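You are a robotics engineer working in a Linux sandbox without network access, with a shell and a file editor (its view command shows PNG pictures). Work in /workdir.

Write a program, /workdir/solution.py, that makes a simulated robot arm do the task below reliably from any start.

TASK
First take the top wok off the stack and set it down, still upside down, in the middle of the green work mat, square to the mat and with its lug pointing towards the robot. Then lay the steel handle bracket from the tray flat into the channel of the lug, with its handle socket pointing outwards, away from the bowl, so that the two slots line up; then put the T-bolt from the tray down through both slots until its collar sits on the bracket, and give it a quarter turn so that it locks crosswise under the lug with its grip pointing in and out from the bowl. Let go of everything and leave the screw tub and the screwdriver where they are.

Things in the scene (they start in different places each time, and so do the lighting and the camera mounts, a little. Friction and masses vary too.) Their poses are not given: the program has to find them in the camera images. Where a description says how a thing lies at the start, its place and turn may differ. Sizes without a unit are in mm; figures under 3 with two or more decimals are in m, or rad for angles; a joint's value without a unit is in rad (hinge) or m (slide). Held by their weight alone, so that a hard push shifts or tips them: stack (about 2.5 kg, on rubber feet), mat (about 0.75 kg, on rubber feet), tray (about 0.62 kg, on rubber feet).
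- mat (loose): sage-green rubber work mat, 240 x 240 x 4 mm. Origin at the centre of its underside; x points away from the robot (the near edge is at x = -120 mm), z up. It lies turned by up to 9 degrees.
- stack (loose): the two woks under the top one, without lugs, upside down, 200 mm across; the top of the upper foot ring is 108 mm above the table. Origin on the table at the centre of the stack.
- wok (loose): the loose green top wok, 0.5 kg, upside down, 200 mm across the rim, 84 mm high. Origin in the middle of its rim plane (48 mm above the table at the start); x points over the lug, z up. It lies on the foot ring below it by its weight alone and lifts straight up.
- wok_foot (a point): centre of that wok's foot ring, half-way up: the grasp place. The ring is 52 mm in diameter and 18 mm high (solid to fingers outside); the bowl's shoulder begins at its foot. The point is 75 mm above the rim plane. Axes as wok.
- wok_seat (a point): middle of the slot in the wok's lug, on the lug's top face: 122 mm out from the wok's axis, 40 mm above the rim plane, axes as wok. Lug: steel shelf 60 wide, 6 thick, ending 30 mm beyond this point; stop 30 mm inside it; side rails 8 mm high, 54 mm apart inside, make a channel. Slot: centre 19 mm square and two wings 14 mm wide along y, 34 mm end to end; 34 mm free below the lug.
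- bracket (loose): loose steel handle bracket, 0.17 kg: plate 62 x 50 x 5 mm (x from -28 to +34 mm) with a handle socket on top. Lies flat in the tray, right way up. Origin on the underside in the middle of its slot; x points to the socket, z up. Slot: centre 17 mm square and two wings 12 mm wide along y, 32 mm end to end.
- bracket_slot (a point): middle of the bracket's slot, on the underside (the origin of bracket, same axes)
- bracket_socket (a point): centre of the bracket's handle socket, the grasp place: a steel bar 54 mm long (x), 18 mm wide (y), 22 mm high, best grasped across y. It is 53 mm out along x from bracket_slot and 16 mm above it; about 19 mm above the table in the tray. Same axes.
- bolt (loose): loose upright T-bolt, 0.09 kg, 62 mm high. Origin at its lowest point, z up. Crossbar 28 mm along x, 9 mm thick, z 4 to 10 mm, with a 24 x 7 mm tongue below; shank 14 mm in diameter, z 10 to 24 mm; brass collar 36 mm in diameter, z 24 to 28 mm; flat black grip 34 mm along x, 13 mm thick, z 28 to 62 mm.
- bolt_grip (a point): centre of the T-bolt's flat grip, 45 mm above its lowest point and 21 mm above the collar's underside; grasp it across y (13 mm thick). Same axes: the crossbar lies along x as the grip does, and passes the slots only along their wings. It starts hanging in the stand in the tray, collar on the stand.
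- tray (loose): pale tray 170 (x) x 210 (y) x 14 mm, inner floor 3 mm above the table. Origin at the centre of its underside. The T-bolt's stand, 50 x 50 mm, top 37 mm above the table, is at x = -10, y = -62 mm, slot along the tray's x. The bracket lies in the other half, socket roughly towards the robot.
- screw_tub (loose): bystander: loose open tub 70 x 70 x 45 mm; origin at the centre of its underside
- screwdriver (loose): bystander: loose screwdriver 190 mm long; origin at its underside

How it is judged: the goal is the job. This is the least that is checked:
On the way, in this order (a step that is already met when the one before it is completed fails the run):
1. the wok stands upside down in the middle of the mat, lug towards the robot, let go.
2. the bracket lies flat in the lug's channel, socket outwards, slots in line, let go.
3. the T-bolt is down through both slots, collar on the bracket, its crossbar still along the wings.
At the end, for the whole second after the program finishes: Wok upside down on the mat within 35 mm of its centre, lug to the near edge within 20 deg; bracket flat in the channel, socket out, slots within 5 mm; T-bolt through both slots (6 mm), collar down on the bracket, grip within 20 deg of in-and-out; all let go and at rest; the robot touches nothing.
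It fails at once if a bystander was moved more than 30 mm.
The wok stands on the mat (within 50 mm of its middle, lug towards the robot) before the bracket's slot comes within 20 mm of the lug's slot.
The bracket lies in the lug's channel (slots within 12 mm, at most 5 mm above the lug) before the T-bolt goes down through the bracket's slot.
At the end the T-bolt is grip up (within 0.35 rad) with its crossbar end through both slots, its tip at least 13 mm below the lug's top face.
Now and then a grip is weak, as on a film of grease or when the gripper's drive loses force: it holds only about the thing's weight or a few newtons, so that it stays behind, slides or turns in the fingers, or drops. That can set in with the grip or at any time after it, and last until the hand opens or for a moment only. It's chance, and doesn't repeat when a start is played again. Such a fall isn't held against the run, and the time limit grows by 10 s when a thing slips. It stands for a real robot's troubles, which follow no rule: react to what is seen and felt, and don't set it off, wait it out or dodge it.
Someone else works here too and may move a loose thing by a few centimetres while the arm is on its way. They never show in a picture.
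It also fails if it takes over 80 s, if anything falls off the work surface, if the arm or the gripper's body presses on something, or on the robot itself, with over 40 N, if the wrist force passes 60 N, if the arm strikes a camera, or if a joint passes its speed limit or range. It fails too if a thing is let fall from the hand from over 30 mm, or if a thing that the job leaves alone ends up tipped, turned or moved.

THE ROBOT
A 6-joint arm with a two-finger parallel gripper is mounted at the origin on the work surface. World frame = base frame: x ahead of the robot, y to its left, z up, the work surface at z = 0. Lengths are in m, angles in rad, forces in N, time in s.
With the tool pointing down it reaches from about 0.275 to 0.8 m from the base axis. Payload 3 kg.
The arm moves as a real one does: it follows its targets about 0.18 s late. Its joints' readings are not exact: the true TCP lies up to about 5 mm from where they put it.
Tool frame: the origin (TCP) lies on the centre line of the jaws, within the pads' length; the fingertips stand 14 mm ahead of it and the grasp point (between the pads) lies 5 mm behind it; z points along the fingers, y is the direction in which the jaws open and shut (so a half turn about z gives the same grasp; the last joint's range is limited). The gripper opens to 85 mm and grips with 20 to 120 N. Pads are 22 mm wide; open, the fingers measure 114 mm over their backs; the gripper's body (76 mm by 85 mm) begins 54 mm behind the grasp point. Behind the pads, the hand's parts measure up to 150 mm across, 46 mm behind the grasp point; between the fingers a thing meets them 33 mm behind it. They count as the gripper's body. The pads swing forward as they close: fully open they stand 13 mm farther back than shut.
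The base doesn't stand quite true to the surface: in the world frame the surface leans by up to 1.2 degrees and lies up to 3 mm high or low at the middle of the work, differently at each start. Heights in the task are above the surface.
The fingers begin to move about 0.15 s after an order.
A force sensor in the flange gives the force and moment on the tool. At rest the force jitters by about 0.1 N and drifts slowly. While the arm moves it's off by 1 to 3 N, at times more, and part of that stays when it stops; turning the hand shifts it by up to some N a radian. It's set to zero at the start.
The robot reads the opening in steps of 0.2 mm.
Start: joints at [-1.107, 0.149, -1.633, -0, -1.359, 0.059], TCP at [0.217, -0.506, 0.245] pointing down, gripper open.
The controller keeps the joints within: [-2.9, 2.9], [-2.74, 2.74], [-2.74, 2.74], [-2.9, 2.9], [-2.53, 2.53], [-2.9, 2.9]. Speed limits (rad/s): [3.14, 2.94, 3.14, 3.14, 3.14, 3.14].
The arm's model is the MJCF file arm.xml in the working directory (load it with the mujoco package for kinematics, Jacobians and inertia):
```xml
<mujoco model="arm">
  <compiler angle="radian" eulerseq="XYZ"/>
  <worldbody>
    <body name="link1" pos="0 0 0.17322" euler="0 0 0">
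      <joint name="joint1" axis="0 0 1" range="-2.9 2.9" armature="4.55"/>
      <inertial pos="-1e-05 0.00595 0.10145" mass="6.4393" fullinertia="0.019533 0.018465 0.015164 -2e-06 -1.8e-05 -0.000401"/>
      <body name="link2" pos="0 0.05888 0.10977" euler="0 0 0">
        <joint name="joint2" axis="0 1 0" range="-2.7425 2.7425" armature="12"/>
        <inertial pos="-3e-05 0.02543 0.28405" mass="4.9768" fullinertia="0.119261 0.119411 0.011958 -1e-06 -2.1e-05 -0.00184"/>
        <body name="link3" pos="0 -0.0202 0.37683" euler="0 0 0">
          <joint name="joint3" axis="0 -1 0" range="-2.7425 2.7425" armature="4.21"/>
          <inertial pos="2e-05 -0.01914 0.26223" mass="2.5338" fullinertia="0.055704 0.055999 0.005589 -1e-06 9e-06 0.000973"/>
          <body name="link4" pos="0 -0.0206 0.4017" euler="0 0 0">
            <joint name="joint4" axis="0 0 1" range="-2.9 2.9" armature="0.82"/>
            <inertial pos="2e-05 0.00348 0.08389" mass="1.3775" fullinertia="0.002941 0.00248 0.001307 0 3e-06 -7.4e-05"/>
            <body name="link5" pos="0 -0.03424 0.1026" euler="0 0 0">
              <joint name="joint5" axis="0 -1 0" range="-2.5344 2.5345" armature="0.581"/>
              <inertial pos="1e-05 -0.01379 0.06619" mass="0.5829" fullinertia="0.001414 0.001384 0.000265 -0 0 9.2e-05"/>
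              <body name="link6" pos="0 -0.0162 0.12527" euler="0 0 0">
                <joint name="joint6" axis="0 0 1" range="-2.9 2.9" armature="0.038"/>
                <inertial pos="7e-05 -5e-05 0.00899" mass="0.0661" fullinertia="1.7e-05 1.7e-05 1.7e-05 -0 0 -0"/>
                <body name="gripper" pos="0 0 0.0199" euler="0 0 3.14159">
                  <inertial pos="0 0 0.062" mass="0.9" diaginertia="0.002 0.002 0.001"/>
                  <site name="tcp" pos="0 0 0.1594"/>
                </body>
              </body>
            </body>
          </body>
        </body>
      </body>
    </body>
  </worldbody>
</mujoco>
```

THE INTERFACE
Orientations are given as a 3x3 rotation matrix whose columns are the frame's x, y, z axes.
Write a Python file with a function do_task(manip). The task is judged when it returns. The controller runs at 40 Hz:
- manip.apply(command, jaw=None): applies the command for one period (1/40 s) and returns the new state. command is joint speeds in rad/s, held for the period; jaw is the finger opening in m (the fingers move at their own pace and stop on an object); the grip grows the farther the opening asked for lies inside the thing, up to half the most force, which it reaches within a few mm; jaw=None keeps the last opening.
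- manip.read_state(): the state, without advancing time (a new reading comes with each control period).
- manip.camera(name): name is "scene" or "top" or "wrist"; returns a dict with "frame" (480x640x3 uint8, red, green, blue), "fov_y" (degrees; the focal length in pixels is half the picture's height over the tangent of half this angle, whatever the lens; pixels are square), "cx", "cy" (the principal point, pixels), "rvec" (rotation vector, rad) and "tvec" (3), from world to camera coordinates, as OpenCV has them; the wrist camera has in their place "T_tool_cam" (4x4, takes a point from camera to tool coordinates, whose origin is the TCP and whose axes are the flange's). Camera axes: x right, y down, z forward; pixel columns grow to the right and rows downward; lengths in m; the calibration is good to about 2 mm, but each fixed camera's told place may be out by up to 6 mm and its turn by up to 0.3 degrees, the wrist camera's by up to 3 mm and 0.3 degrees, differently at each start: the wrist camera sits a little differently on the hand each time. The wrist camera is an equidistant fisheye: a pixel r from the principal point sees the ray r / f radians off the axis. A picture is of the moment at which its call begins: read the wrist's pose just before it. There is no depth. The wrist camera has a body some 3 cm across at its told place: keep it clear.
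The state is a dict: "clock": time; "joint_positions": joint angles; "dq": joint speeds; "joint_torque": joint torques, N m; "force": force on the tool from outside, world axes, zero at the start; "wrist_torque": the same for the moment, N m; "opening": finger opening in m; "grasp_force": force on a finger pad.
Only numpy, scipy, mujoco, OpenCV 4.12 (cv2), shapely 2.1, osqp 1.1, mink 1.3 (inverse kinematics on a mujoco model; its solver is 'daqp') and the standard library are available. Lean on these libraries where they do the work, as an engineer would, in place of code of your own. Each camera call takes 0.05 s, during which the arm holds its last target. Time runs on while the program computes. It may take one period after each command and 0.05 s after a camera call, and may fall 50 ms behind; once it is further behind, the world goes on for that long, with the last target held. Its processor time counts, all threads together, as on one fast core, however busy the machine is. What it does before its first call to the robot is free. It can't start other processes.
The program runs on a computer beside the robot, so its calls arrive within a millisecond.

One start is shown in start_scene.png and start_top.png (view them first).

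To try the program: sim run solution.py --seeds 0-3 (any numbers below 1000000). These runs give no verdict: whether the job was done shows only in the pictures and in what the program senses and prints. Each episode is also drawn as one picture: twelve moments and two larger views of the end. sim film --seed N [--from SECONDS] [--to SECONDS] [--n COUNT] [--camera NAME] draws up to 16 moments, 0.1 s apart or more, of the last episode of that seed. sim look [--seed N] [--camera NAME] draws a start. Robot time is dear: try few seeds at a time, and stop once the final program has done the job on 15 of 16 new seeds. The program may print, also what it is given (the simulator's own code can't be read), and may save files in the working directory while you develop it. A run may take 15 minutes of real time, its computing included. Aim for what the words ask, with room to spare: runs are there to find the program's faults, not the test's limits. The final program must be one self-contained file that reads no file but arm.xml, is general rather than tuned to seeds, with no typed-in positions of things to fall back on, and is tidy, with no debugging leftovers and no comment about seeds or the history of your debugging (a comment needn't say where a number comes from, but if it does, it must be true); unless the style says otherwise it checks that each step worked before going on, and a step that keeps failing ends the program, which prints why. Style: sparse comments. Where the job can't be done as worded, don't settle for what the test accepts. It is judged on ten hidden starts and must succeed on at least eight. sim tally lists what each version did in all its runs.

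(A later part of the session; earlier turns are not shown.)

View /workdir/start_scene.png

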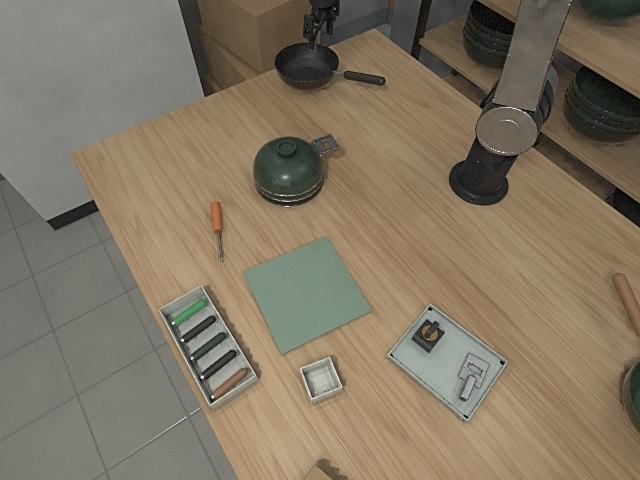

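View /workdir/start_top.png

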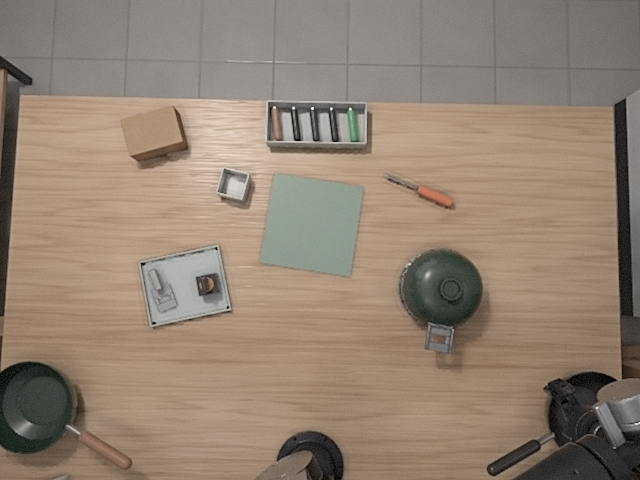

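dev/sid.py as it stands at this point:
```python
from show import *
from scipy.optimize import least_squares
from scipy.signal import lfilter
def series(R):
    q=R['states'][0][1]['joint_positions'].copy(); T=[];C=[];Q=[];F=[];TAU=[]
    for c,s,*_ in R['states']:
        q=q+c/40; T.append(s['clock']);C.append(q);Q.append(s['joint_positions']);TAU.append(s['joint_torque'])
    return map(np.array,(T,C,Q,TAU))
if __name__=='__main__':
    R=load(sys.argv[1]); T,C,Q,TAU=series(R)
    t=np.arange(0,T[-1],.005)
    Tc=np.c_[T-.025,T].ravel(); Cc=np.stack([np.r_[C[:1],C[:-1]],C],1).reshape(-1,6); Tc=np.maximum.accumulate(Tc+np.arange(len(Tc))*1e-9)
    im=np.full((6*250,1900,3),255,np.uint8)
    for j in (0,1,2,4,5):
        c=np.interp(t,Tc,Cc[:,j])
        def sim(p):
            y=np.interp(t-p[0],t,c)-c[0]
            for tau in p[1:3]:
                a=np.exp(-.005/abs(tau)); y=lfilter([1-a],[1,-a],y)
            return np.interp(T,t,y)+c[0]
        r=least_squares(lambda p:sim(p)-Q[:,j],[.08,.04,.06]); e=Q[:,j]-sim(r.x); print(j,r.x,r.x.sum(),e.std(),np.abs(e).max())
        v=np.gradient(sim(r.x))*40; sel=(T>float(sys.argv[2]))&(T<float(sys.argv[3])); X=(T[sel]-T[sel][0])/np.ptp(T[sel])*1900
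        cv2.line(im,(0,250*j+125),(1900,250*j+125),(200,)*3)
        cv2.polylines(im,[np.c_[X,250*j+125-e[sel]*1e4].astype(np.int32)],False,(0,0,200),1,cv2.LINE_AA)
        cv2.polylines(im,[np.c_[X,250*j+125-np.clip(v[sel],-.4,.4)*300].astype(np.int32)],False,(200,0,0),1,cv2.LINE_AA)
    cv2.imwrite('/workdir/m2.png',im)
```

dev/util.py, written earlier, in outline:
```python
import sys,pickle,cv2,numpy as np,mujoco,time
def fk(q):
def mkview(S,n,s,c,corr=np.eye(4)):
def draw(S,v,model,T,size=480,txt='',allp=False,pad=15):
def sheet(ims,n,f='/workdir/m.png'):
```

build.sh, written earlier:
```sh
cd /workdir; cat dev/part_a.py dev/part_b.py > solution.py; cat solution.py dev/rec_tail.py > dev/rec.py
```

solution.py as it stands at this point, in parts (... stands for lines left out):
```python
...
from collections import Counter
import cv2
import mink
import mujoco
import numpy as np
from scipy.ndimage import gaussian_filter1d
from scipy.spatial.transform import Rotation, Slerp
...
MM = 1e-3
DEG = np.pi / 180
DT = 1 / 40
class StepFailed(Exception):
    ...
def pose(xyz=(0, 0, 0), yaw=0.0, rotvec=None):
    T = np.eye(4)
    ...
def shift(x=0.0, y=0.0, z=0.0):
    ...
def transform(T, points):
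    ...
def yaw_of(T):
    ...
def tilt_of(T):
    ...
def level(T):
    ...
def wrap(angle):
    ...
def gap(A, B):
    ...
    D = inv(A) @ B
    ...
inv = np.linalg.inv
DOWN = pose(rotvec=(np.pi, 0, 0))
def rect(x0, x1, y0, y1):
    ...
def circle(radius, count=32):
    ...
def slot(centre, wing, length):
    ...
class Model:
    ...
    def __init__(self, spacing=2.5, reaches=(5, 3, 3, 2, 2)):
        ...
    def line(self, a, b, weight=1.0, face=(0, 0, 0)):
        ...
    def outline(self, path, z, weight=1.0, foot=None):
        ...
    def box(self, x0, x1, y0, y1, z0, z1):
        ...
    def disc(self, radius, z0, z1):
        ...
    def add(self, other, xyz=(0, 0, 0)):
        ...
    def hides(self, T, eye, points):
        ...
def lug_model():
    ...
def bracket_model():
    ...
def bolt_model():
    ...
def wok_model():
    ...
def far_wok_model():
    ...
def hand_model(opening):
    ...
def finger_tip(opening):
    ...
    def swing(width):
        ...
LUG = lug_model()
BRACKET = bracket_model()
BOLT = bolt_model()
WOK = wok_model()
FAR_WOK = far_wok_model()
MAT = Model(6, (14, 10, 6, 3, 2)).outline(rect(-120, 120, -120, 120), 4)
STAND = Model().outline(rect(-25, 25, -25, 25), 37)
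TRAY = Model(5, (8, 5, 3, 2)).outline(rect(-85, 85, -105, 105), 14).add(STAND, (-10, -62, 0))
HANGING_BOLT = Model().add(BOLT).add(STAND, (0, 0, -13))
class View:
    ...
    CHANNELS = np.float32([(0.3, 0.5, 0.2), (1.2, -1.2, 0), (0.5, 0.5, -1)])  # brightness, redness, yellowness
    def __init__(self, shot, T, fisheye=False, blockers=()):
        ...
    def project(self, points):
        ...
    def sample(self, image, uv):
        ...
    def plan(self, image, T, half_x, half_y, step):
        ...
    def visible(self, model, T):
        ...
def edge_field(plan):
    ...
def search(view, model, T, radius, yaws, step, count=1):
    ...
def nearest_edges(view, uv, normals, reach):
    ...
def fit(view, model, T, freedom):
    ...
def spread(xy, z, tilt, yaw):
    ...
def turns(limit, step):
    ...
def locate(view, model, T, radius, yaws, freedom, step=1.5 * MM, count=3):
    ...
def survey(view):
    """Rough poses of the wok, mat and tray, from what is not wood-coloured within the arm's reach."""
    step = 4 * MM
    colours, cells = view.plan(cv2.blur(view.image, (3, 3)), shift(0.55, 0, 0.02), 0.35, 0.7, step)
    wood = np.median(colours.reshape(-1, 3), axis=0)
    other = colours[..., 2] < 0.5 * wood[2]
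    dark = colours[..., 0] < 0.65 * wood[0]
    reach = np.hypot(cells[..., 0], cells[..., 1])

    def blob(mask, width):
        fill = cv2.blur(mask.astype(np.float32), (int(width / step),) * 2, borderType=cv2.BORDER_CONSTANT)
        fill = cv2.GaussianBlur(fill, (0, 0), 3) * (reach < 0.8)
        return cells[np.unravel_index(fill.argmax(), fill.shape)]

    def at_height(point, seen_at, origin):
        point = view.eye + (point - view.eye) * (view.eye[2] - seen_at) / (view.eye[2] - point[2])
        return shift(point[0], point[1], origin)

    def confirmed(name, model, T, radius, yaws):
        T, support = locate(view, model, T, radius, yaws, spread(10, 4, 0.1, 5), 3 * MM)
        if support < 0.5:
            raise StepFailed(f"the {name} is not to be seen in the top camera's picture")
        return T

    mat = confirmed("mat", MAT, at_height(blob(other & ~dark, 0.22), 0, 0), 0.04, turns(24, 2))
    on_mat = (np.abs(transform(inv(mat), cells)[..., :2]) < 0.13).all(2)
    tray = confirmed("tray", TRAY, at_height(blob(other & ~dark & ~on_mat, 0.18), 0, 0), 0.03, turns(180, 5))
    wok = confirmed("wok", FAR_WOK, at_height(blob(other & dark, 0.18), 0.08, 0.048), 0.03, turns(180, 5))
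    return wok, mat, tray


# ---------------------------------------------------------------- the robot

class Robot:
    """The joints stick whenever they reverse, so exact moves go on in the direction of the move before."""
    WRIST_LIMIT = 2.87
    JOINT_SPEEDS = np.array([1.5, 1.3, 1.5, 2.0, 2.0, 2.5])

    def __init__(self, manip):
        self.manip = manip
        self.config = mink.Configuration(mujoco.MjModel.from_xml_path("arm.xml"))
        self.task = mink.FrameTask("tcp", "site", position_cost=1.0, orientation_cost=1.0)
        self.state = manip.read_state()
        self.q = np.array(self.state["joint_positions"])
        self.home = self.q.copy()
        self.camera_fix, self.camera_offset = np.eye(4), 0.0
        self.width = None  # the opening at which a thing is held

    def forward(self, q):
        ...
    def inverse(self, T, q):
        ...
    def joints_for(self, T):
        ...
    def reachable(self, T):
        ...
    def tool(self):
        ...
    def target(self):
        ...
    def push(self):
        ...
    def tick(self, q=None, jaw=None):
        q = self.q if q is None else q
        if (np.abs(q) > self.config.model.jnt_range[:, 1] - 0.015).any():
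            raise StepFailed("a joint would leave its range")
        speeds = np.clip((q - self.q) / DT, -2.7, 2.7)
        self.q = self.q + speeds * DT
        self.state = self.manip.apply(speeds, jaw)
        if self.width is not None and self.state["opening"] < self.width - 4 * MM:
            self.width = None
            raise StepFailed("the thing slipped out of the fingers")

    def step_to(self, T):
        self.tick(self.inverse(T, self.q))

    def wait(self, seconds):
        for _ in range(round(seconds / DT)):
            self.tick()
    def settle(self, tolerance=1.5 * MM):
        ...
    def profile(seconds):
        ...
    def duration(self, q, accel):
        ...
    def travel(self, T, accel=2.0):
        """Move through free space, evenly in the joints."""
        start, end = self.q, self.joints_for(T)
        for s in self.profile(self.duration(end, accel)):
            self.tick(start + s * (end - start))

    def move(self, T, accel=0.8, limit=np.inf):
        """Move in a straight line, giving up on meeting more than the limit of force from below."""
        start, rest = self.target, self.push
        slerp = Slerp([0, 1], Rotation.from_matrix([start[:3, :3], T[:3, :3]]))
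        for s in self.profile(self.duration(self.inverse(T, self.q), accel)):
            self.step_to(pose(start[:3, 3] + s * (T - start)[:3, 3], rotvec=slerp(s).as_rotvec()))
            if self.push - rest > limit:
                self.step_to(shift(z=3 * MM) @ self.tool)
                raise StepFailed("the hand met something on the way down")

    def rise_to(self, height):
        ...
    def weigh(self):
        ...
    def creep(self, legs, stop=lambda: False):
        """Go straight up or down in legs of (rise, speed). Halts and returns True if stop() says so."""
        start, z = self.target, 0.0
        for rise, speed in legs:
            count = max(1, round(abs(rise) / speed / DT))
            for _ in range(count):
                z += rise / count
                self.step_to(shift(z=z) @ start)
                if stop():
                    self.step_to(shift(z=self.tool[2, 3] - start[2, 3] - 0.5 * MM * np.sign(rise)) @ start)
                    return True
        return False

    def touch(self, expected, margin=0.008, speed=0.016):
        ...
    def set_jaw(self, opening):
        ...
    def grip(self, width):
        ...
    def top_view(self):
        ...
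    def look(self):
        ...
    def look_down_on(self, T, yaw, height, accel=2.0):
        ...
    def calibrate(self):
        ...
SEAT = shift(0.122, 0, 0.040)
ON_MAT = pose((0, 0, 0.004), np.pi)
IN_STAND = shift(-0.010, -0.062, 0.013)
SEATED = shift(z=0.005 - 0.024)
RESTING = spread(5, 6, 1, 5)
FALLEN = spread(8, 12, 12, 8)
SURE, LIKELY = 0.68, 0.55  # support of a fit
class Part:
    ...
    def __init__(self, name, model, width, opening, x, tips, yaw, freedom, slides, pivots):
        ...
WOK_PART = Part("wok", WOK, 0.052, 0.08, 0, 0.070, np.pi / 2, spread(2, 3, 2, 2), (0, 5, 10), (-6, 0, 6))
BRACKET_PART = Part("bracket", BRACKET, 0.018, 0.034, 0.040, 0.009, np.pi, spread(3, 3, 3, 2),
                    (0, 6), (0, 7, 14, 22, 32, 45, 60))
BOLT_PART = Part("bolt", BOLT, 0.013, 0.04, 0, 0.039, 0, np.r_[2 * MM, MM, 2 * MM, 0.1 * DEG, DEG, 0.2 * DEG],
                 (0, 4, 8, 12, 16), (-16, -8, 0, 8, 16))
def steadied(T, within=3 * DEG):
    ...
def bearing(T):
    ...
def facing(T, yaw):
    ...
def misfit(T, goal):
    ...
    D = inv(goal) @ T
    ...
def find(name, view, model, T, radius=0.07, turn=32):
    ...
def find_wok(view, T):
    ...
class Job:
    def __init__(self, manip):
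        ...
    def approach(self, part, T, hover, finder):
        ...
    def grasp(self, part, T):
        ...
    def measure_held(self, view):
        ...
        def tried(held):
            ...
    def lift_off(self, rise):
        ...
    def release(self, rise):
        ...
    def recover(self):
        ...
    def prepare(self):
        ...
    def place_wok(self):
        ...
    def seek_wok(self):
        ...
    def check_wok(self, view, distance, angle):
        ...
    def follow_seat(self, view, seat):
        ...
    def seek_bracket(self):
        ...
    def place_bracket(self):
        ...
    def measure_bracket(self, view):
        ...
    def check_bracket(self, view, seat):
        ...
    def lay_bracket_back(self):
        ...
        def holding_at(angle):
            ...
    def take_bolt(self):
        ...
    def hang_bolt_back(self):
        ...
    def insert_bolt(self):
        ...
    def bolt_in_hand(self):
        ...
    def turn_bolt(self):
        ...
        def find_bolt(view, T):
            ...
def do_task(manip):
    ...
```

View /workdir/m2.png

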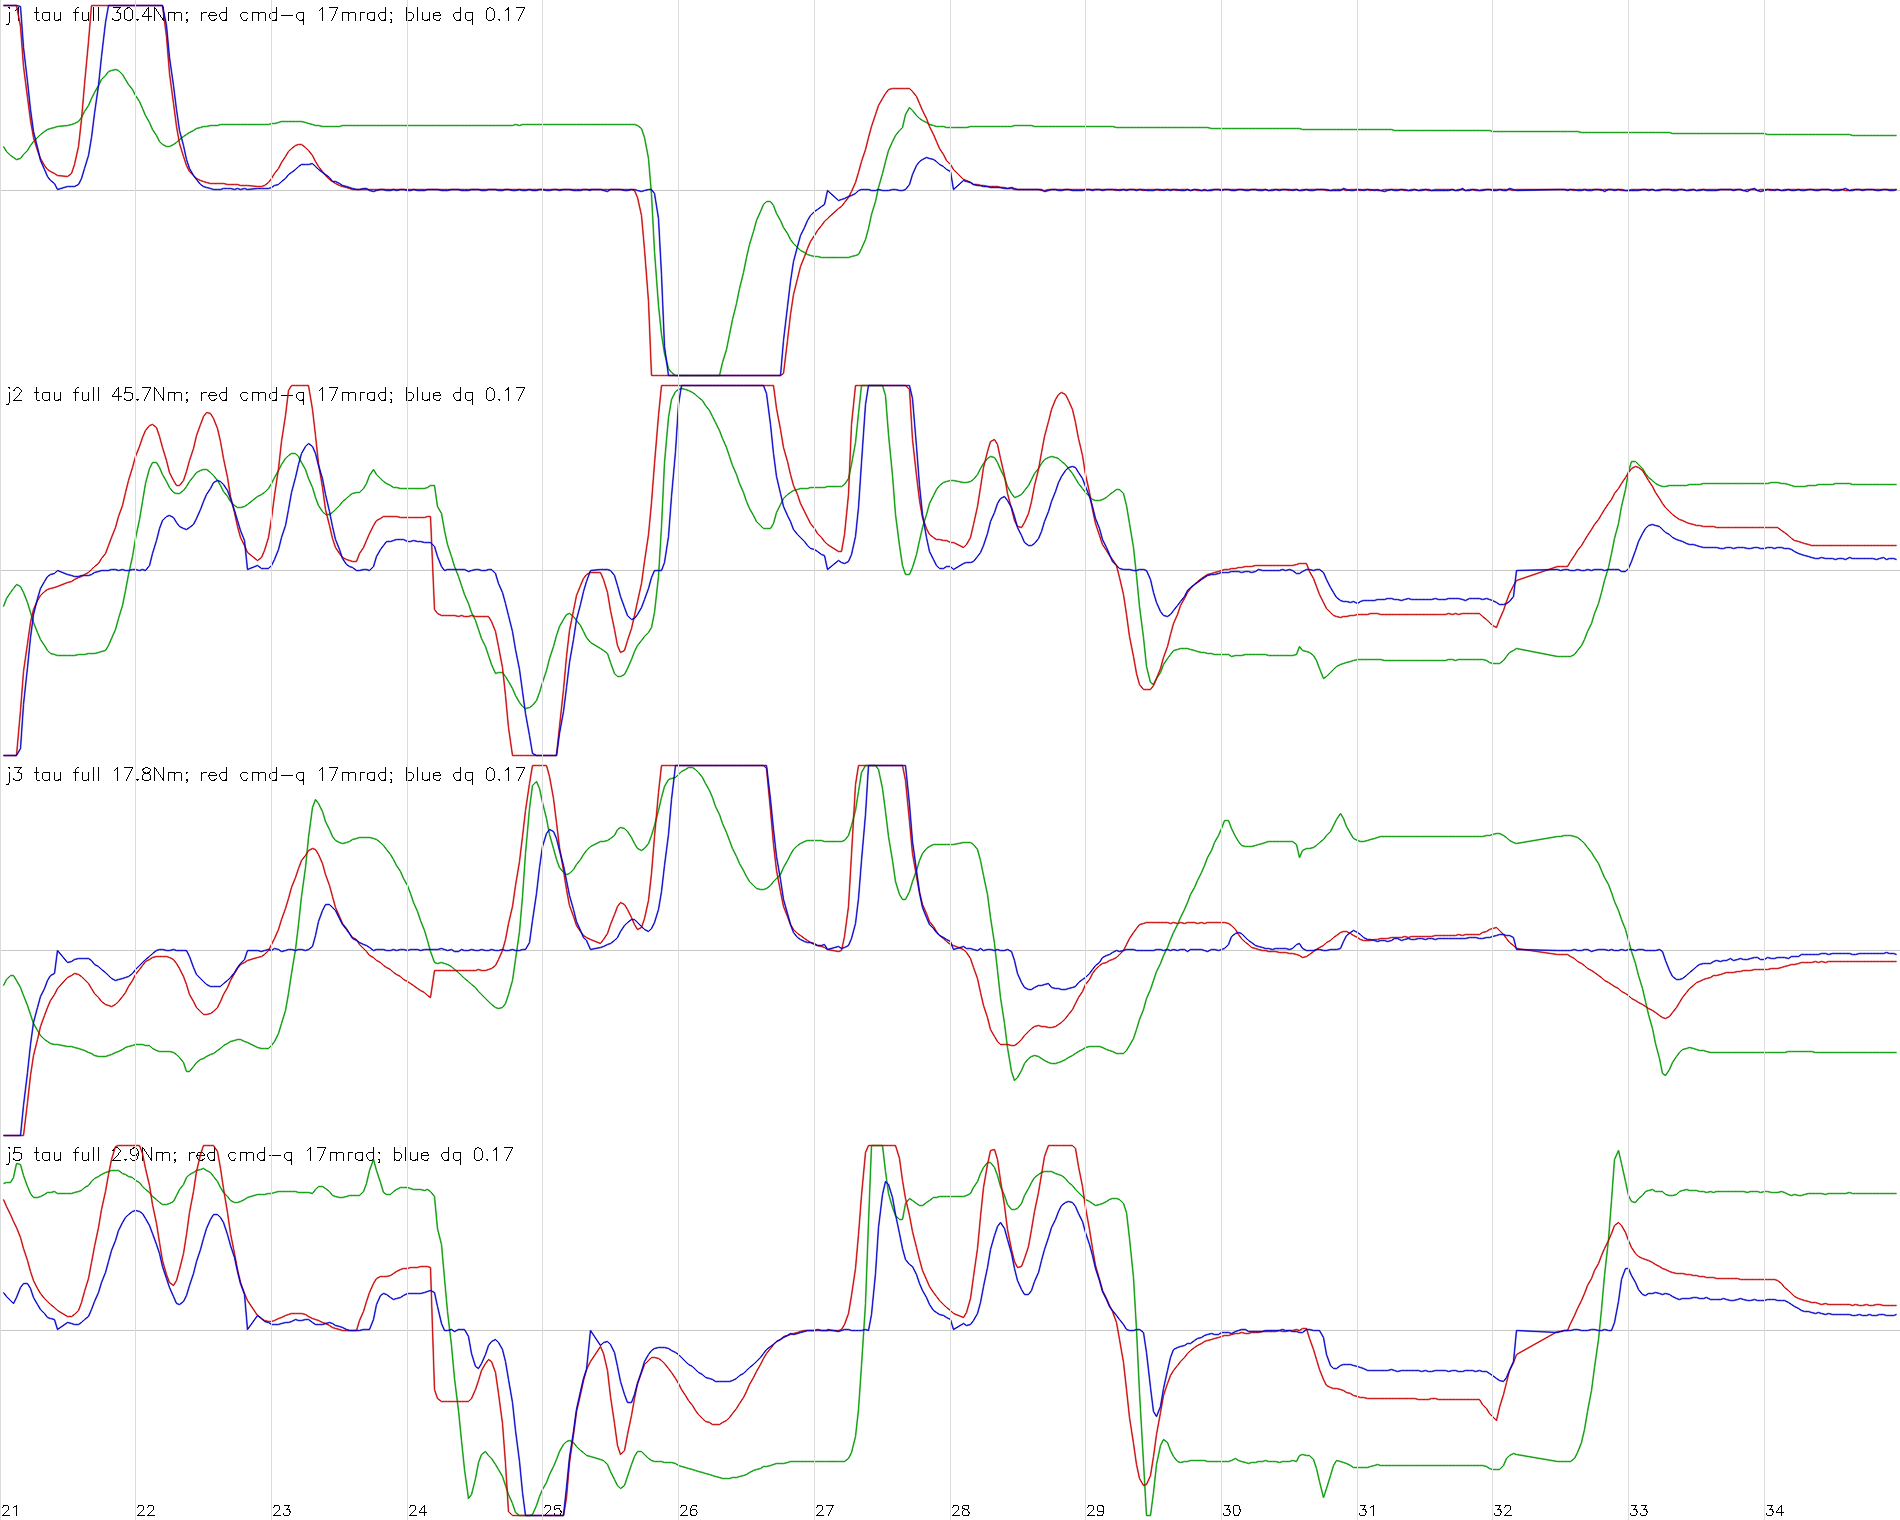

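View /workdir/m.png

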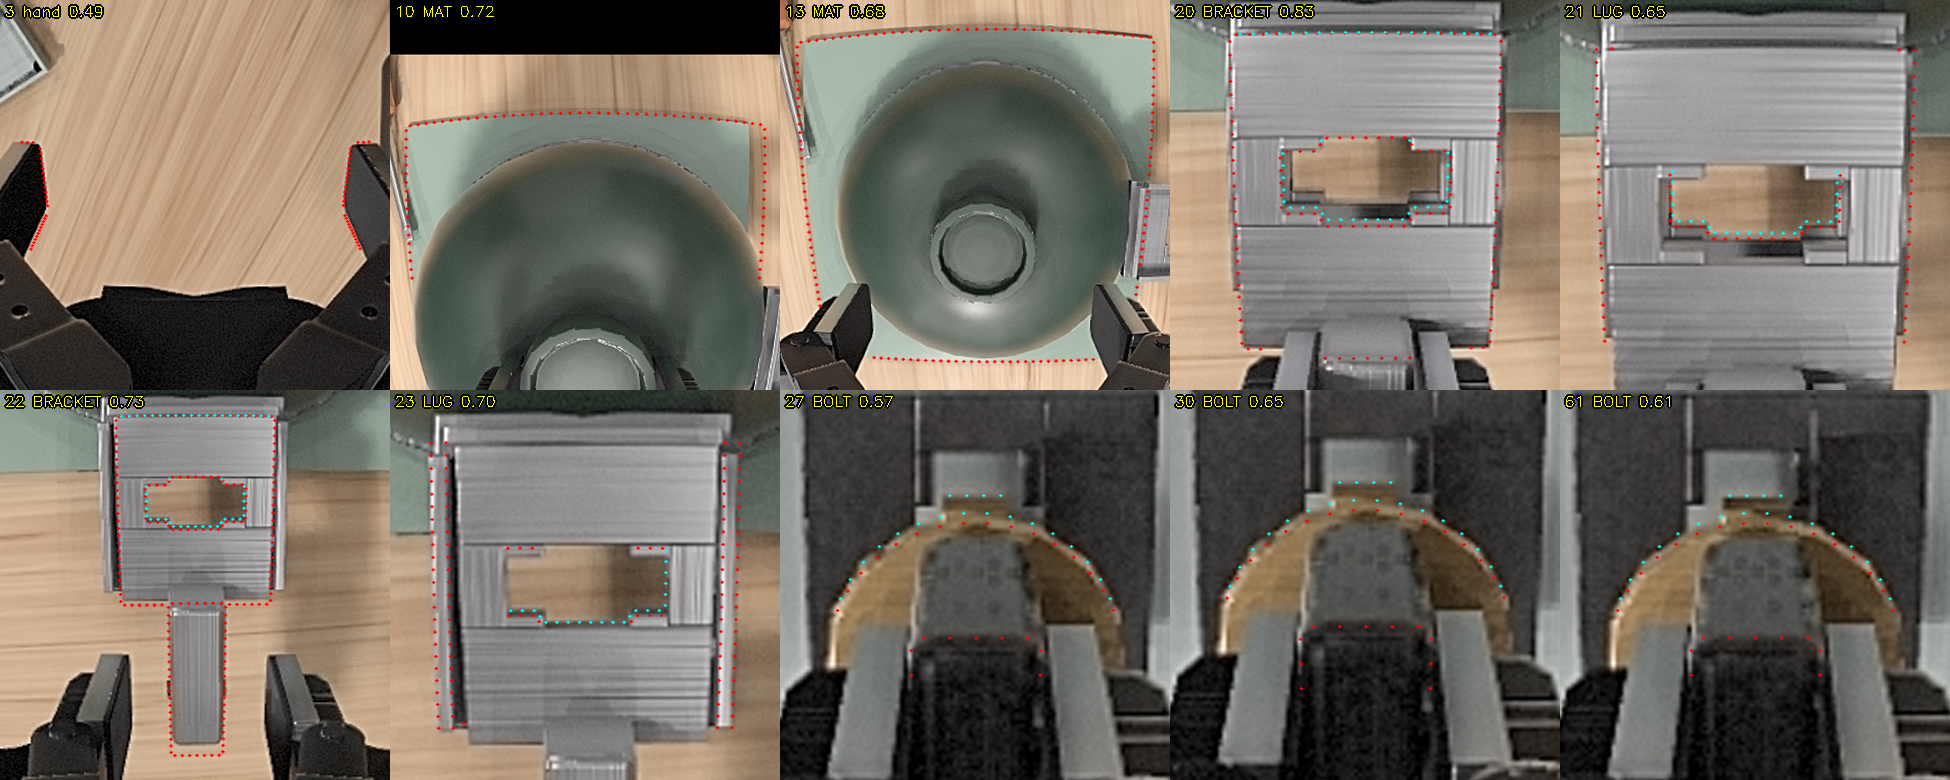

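```bash
cd /workdir/dev; cat > sid4.py <<'E'
from sid import *
import util
R=load(sys.argv[1]); T,C,Q,TAU=series(R); DQ=np.array([s[1]['dq'] for s in R['states']])
keep=np.r_[True,np.diff(T)>.02]; 
def grav(q):
    d=util._d; d.qpos[:]=q; d.qvel[:]=0; mujoco.mj_forward(util._m,d); return d.qfrc_bias.copy()
G=np.array([grav(q) for q in Q]); h=.0025
t=np.arange(0,T[-1],h)
Tc=np.c_[T-.025,T].ravel(); Cc=np.stack([np.r_[C[:1],C[:-1]],C],1).reshape(-1,6); Tc=np.maximum.accumulate(Tc+np.arange(len(Tc))*1e-9)
ok=(np.abs(np.diff(T)-.025)<1e-3)
for j in range(6):
    c=np.interp(t,Tc,Cc[:,j]); tau=(TAU-G)[:,j]
    def reg(p):
        y=np.interp(t-p[0],t,c)-c[0]; a=np.exp(-h/abs(p[1])); y=lfilter([1-a],[1,-a],y)+c[0]
        e=np.interp(T,t,y)-Q[:,j]; em=np.interp((T[1:]+T[:-1])/2,t,y)-(Q[1:,j]+Q[:-1,j])/2
        A=np.c_[np.diff(e),em*.025,-np.diff(DQ[:,j]),-np.diff(Q[:,j])]; sel=ok&(np.abs(DQ[1:,j])<.15)
        x=np.linalg.lstsq(A[sel],np.diff(tau)[sel],rcond=None)[0]; return A[sel]@x-np.diff(tau)[sel],x,np.diff(tau)[sel].std()
    r=least_squares(lambda p:reg(p)[0],[.02,.04],loss='soft_l1',diff_step=1e-2); res,x,sd=reg(r.x)
    mv=(np.abs(DQ[:,j])>.008)&(np.abs(DQ[:,j])<.04); f=np.median(tau[mv&(DQ[:,j]>0)])-np.median(tau[mv&(DQ[:,j]<0)])
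    print(j,'delay,lag',r.x,'Kp,Ki,Kv,Kiv',x.round(0),'kp',round(x[1]/x[3],1),'res',round(res.std()/sd,2),'2f',round(f,2),'area mrad s',round(f/x[1]*1e3,2),'dqnoise',DQ[:8,j].std())
E
python sid4.py 7045
python - <<'E'
from sid import *
import util
log,shots=pickle.load(open('data/e1.pkl','rb'))
Q=np.array([l[1]['joint_positions'] for l in log]);DQ=np.array([l[1]['dq'] for l in log]);TAU=np.array([l[1]['joint_torque'] for l in log])
def grav(q):
    d=util._d; d.qpos[:]=q; d.qvel[:]=0; mujoco.mj_forward(util._m,d); return d.qfrc_bias.copy()
t=TAU-np.array([grav(q) for q in Q])
for j in (0,1,2,4,5):
    mv=(np.abs(DQ[:,j])>.004)&(np.abs(DQ[:,j])<.015); print(j,np.median(t[mv&(DQ[:,j]>0),j])-np.median(t[mv&(DQ[:,j]<0),j]))
E
```

```text
0 delay,lag [0.0259 0.0001] Kp,Ki,Kv,Kiv [ 884. 5864.  137.  918.] kp 6.4 res 0.38 2f 23.51 area mrad s 4.01 dqnoise 0.0002628640942381267
1 delay,lag [0.0185 0.0367] Kp,Ki,Kv,Kiv [ 2427. 14603.   283.  1698.] kp 8.6 res 0.22 2f 47.13 area mrad s 3.23 dqnoise 0.00024119070869346498
2 delay,lag [0.0089 0.1166] Kp,Ki,Kv,Kiv [2058. 6265.  102.  313.] kp 20.0 res 0.23 2f 22.47 area mrad s 3.59 dqnoise 0.0006484486321928815
3 delay,lag [0.0485 0.0888] Kp,Ki,Kv,Kiv [ 511. 2414.    3.  201.] kp 12.0 res 0.53 2f 7.42 area mrad s 3.08 dqnoise 0.00042855363520550677
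4 delay,lag [0.0207 0.1306] Kp,Ki,Kv,Kiv [ 493. 1064.   13.   12.] kp 88.1 res 0.34 2f 4.59 area mrad s 4.32 dqnoise 0.0007569690653665151
5 delay,lag [0.0048 0.0477] Kp,Ki,Kv,Kiv [  25. 1459.    4.  187.] kp 7.8 res 0.54 2f 1.55 area mrad s 1.06 dqnoise 0.00044793295367470676
0 23.469028089362773
1 44.514037529679804
2 22.42304846651418
4 4.488622374936144
5 1.5500328672477868
```

```bash
cd /workdir/dev; cat > sid5.py <<'E'
from sid import *
import util
R=load(sys.argv[1]); T,C,Q,TAU=series(R); DQ=np.array([s[1]['dq'] for s in R['states']])
F=np.array([s[1]['force'][2] for s in R['states']])
def grav(q):
    d=util._d; d.qpos[:]=q; d.qvel[:]=0; mujoco.mj_forward(util._m,d); return d.qfrc_bias.copy()
G=np.array([grav(q) for q in Q]); h=.0025
t=np.arange(0,T[-1],h)
Tc=np.c_[T-.025,T].ravel(); Cc=np.stack([np.r_[C[:1],C[:-1]],C],1).reshape(-1,6); Tc=np.maximum.accumulate(Tc+np.arange(len(Tc))*1e-9)
ok=(np.abs(np.diff(T)-.025)<1e-3)
for j in range(6):
    c=np.interp(t,Tc,Cc[:,j]); tau=(TAU-G)[:,j]; stuck=np.abs(DQ[:,j])<.003; sel=ok&stuck[1:]&stuck[:-1]
    def reg(p):
        y=np.interp(t-p[0],t,c)-c[0]; a=np.exp(-h/abs(p[1])); y=lfilter([1-a],[1,-a],y)+c[0]
        e=np.interp(T,t,y)-Q[:,j]; em=np.interp((T[1:]+T[:-1])/2,t,y)-(Q[1:,j]+Q[:-1,j])/2
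        A=np.c_[np.diff(e),em*.025]; s=sel&(np.abs(np.interp(T,t,y)-Q[:,j])[1:]>.0015)
        if s.sum()<5: s=sel
        x=np.linalg.lstsq(A[s],np.diff(tau)[s],rcond=None)[0]; return A[s]@x-np.diff(tau)[s],x,np.diff(tau)[s].std()
    best=min(((reg((d,l))[0].std()/reg((d,l))[2],d,l,reg((d,l))[1]) for d in (0,.01,.02,.03,.04) for l in (.003,.02,.04,.07,.1)),key=lambda x:x[0])
    print(j,best,'area',[23.5,45,22.4,7.4,4.5,1.55][j]/best[3][1]*1e3,'P/I',best[3][0]/best[3][1])
for i in np.where((T>24.05)&(T<24.75))[0]: print(round(T[i],3),((C-Q)[i,[1,2,4]]*1e3).round(2),(TAU-G)[i,[1,2,4]].round(2),DQ[i,[1,2,4]].round(3))
E
python sid5.py 7045
```

```text
0 (np.float64(0.14964252037820286), 0.04, 0.003, array([1502.3983, 4515.0056])) area 5.204866210459257 P/I 0.33275668587113133
1 (np.float64(0.11398128206947229), 0.02, 0.04, array([ 2853.9036, 13354.6843])) area 3.3696041836250723 P/I 0.21370057062560935
2 (np.float64(0.06142482012243219), 0.02, 0.04, array([1108.3551, 9816.75  ])) area 2.281814246707185 P/I 0.11290448142986996
3 (np.float64(0.18854529933577643), 0.04, 0.04, array([ 310.8613, 3390.4333])) area 2.1826119046624433 P/I 0.09168778651260955
4 (np.float64(0.1301628433257792), 0.02, 0.1, array([ 397.8534, 1792.6157])) area 2.5102981726291755 P/I 0.22194013398136644
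5 (np.float64(0.15365930816599166), 0.04, 0.02, array([ 110.8422, 1319.5591])) area 1.1746347589947044 P/I 0.08399943286043646
24.075 [ 5.22 -3.83  6.27] [21.91  4.06  2.37] [0.028 0.    0.037]
24.1 [ 5.24 -4.05  6.32] [21.94  3.08  2.36] [0.028 0.    0.037]
24.125 [ 5.25 -4.28  6.33] [21.97  2.05  2.36] [ 0.028 -0.001  0.038]
24.15 [ 5.3  -4.51  6.35] [22.19  0.96  2.37] [0.028 0.001 0.038]
24.175 [ 5.35 -4.74  6.3 ] [22.68 -0.2   2.34] [0.025 0.001 0.039]
24.2 [-3.9  -2.05 -5.96] [22.69 -1.31  2.25] [0.025 0.001 0.04 ]
24.225 [-4.38 -2.04 -6.85] [17.17 -1.38  1.72] [0.016 0.001 0.026]
24.25 [-4.59 -2.06 -7.15] [15.31 -1.3   1.44] [-0.001 -0.001  0.   ]
24.275 [-4.56 -2.1  -7.16] [10.74 -1.37  0.88] [ 0.001 -0.001  0.   ]
24.3 [-4.57 -2.08 -7.12] [ 6.91 -1.52  0.31] [-0.001  0.     0.001]
24.325 [-4.58 -2.08 -7.16] [ 3.7  -1.74 -0.26] [ 0.001 -0.001  0.001]
24.35 [-4.58 -2.09 -7.13] [ 0.87 -2.02 -0.81] [ 0.001 -0.    -0.   ]
24.375 [-4.63 -2.   -7.1 ] [-1.74 -2.32 -1.35] [ 0.003 -0.007  0.   ]
24.4 [-4.58 -2.03 -7.15] [-4.23 -2.63 -1.87] [-0.003  0.002  0.001]
24.425 [-4.64 -2.05 -7.13] [-6.62 -2.96 -2.35] [ 0.001 -0.001 -0.   ]
24.45 [-4.63 -2.02 -7.16] [-8.98 -3.28 -2.84] [-0.001 -0.    -0.   ]
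24.475 [-4.59 -2.   -6.81] [-11.31  -3.62  -2.78] [-0.001  0.001 -0.026]
24.5 [-4.62 -2.06 -5.98] [-13.64  -3.97  -2.51] [ 0.001  0.001 -0.039]
24.525 [-4.64 -2.   -5.  ] [-15.96  -4.33  -2.24] [-0.    0.   -0.04]
24.55 [-4.65 -2.03 -4.08] [-18.29  -4.67  -2.1 ] [ 0.    -0.    -0.033]
24.575 [-4.61 -2.04 -3.31] [-20.63  -5.03  -2.05] [-0.    -0.001 -0.024]
24.6 [-4.67 -2.   -2.94] [-22.96  -5.39  -2.11] [-0.     0.    -0.015]
24.625 [-5.1  -1.88 -3.17] [-25.4   -5.73  -2.17] [-0.     0.    -0.009]
24.65 [-6.11 -1.56 -4.23] [-27.91  -6.02  -2.26] [-0.001 -0.    -0.01 ]
24.675 [-7.65 -0.97 -6.32] [-27.52  -6.15  -2.35] [-0.013  0.001 -0.012]
24.7 [-9.78 -0.07 -9.38] [-27.61  -6.05  -2.48] [-0.022 -0.002 -0.018]
24.725 [-12.51   1.08 -13.38] [-28.57  -5.58  -2.62] [-0.034 -0.    -0.031]
```

```bash
cd /workdir; python - <<'E'
s=open('dev/part_c.py').read()
s=s.replace('''    """The joints stick whenever they reverse, so exact moves go on in the direction of the move before."""
''','')
s=s.replace('''2.0, 2.0, 2.5])
''','''2.0, 2.0, 2.5])
    FRICTION = np.array([11.7, 22.5, 11.2, 3.7, 2.25, 0.8])  # N m
    WIND_UP = np.array([1.1, 1.0, 1.4, 1.0, 0.75, 0.5]) * 1e-3  # rad s of error to build up that torque
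''')
s=s.replace('''        self.home = self.q.copy()
''','''        self.home, self.sent, self.boost = self.q.copy(), self.q.copy(), np.zeros(6)
''')
s=s.replace('''        speeds = np.clip((q - self.q) / DT, -2.7, 2.7)
        self.q = self.q + speeds * DT
''','''        lead = self.boost / 0.09
        self.boost = self.boost - lead * DT
        speeds = np.clip((q + lead - self.sent) / DT, -2.7, 2.7)
        self.q, self.sent = q, self.sent + speeds * DT
''')
s=s.replace('''    def step_to(self, T):''','''    def unstick(self, q):
        """A joint that reverses sticks until its servo has wound through the friction: give it a short lead."""
        model, data = self.config.model, self.config.data
        self.config.update(self.q)
        mujoco.mj_forward(model, data)
        way = np.sign(q - self.q) * (np.abs(q - self.q) > 2e-4)
        for _ in range(20):
            if (way * self.state["dq"] > -0.012).all():
                break
            self.tick()
        wound = way * (self.state["joint_torque"] - data.qfrc_bias) / self.FRICTION
        stuck = np.abs(self.state["dq"]) < 0.02
        self.boost = way * stuck * np.clip(0.7 - wound, 0, 1.7) * self.WIND_UP

    def step_to(self, T):''')
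s=s.replace('''        start, rest = self.target, self.push
        slerp''','''        start, end = self.target, self.inverse(T, self.q)
        self.unstick(end)
        rest = self.push
        slerp''').replace("self.duration(self.inverse(T, self.q), accel)","self.duration(end, accel)")
s=s.replace('''        start, z = self.target, 0.0
''','''        start, z = self.target, 0.0
        self.unstick(self.inverse(shift(z=sum(rise for rise, _ in legs)) @ start, self.q))
''')
open('dev/part_c.py','w').write(s)
E
sh dev/build.sh; cat solution.py > dev/e2.py; cat >> dev/e2.py <<'E'

def do_task(manip):
    np.set_printoptions(precision=1,suppress=True,linewidth=200)
    r=Robot(manip); W=r.WIND_UP.copy()
    tick=r.tick; log=[]
    def t2(*a,**k):
        tick(*a,**k); log.append(r.tool[:3,3]*1e3)
    r.tick=t2
    for P in (pose((.55,.30,.19),.3)@DOWN,pose((.38,0,.10),1.3)@DOWN):
      r.travel(P); r.settle()
      for g in (1,1.35):
        r.WIND_UP=W*g; r.move(shift(z=.03)@P); r.settle(); r.wait(.2)
        log.clear(); r.move(P,.4); n=len(log); r.settle(); L=np.array(log)-P[:3,3]*1e3; print(g,'down lat',np.hypot(*L[:,:2].T).max().round(2),'ticks',n,len(log)-n,L[-1]); r.wait(.3)
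        log.clear(); S0=r.target; r.creep([(.025,.022)]); r.settle()
        L=np.array(log)-S0[:3,3]*1e3; print('  up22',np.hypot(*L[:40:3,:2].T),L[:40:3,2])
        log.clear(); r.move(shift(.001,-.001,-.008)@r.target@pose(rotvec=(0,.02,0)),.3); n=len(log); r.settle(); print('  nudge',n,len(log)-n,log[-1]-r.target[:3,3]*1e3)
        r.wait(.1);log.clear(); S0=r.target; r.creep([(-.014,.016)]); r.settle()
        L=np.array(log)-S0[:3,3]*1e3; print('  down16',np.hypot(*L[::3,:2].T),L[::3,2])
E
sim run dev/e2.py --seeds 4
```

```text
seed 4: ran (25.4 s)
  peaks (forces smoothed over 0.04 s; joint_speed as a share of its limit): {'wrist_N': 1.44, 'joint_speed': 0.71}
  printed:
    1 down lat 0.85 ticks 27 6 [0.1 0.1 1.4]
      up22 [0.3 0.3 1.1 1.3 0.6 0.2 0.1 0.2 0.3 0.3 0.3 0.3 0.3 0.3] [ 0.8  0.8  1.7  2.7  3.1  4.   5.8  8.1 10.2 12.1 13.9 15.6 17.3 19. ]
      nudge 19 7 [0.  0.  1.3]
      down16 [0.3 0.3 0.4 0.4 0.4 0.5 0.5 0.4 0.3 0.3 0.3 0.3 0.3 0.3] [  1.    0.8   0.4  -0.2  -0.9  -1.6  -2.8  -4.6  -6.3  -7.8  -9.  -10.3 -11.5 -12.5]
    1.35 down lat 2.18 ticks 27 7 [ 0.6 -0.6  1.2]
      up22 [0.4 0.6 2.3 2.3 1.7 1.1 0.6 0.6 0.6 0.6 0.6 0.6 0.6 0.6] [ 0.8  1.   3.7  5.7  5.9  6.   6.6  7.8  9.9 12.  13.9 15.6 17.3 19. ]
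      nudge 19 7 [-0.1  0.3  1.2]
      down16 [0.3 0.4 0.3 0.3 0.3 0.3 0.4 0.4 0.4 0.3 0.3 0.3 0.3 0.3] [  0.9   0.8  -0.2  -1.3  -2.   -2.7  -3.4  -4.7  -6.3  -7.8  -9.1 -10.3 -11.5 -12.5]
    1 down lat 0.89 ticks 27 6 [ 0.1 -0.   1.2]
      up22 [0.5 0.5 1.3 1.4 0.7 0.2 0.1 0.1 0.3 0.3 0.4 0.4 0.4 0.4] [ 0.6  0.6  1.4  2.8  3.8  5.   6.5  8.3 10.2 12.  13.8 15.5 17.2 18.9]
      nudge 19 7 [ 0.3 -0.1  1.3]
      down16 [0.4 0.4 0.5 0.5 0.4 0.4 0.3 0.4 0.4 0.4 0.4 0.4 0.4 0.3] [  0.8   0.6   0.1  -0.9  -2.1  -3.3  -4.5  -5.7  -6.9  -8.1  -9.3 -10.5 -11.6 -12.7]
    1.35 down lat 2.62 ticks 27 6 [0.1 0.  1.1]
      up22 [0.5 0.7 2.9 3.1 2.4 1.7 1.  0.2 0.5 0.4 0.  0.3 0.3 0.3] [ 0.6  0.8  3.4  5.3  5.9  6.5  7.4  8.5  9.7 11.4 13.5 15.4 17.1 18.8]
      nudge 19 6 [0.3 0.1 1.3]
      down16 [0.5 0.7 1.  0.7 0.4 0.3 0.3 0.4 0.4 0.4 0.4 0.4 0.4 0.3] [  0.9   0.8   0.5  -0.7  -2.1  -3.3  -4.5  -5.7  -6.9  -8.1  -9.3 -10.5 -11.7 -12.7]
seed 4 drawn, picture: /workdir/pics/film_6_4.png
1 run
```

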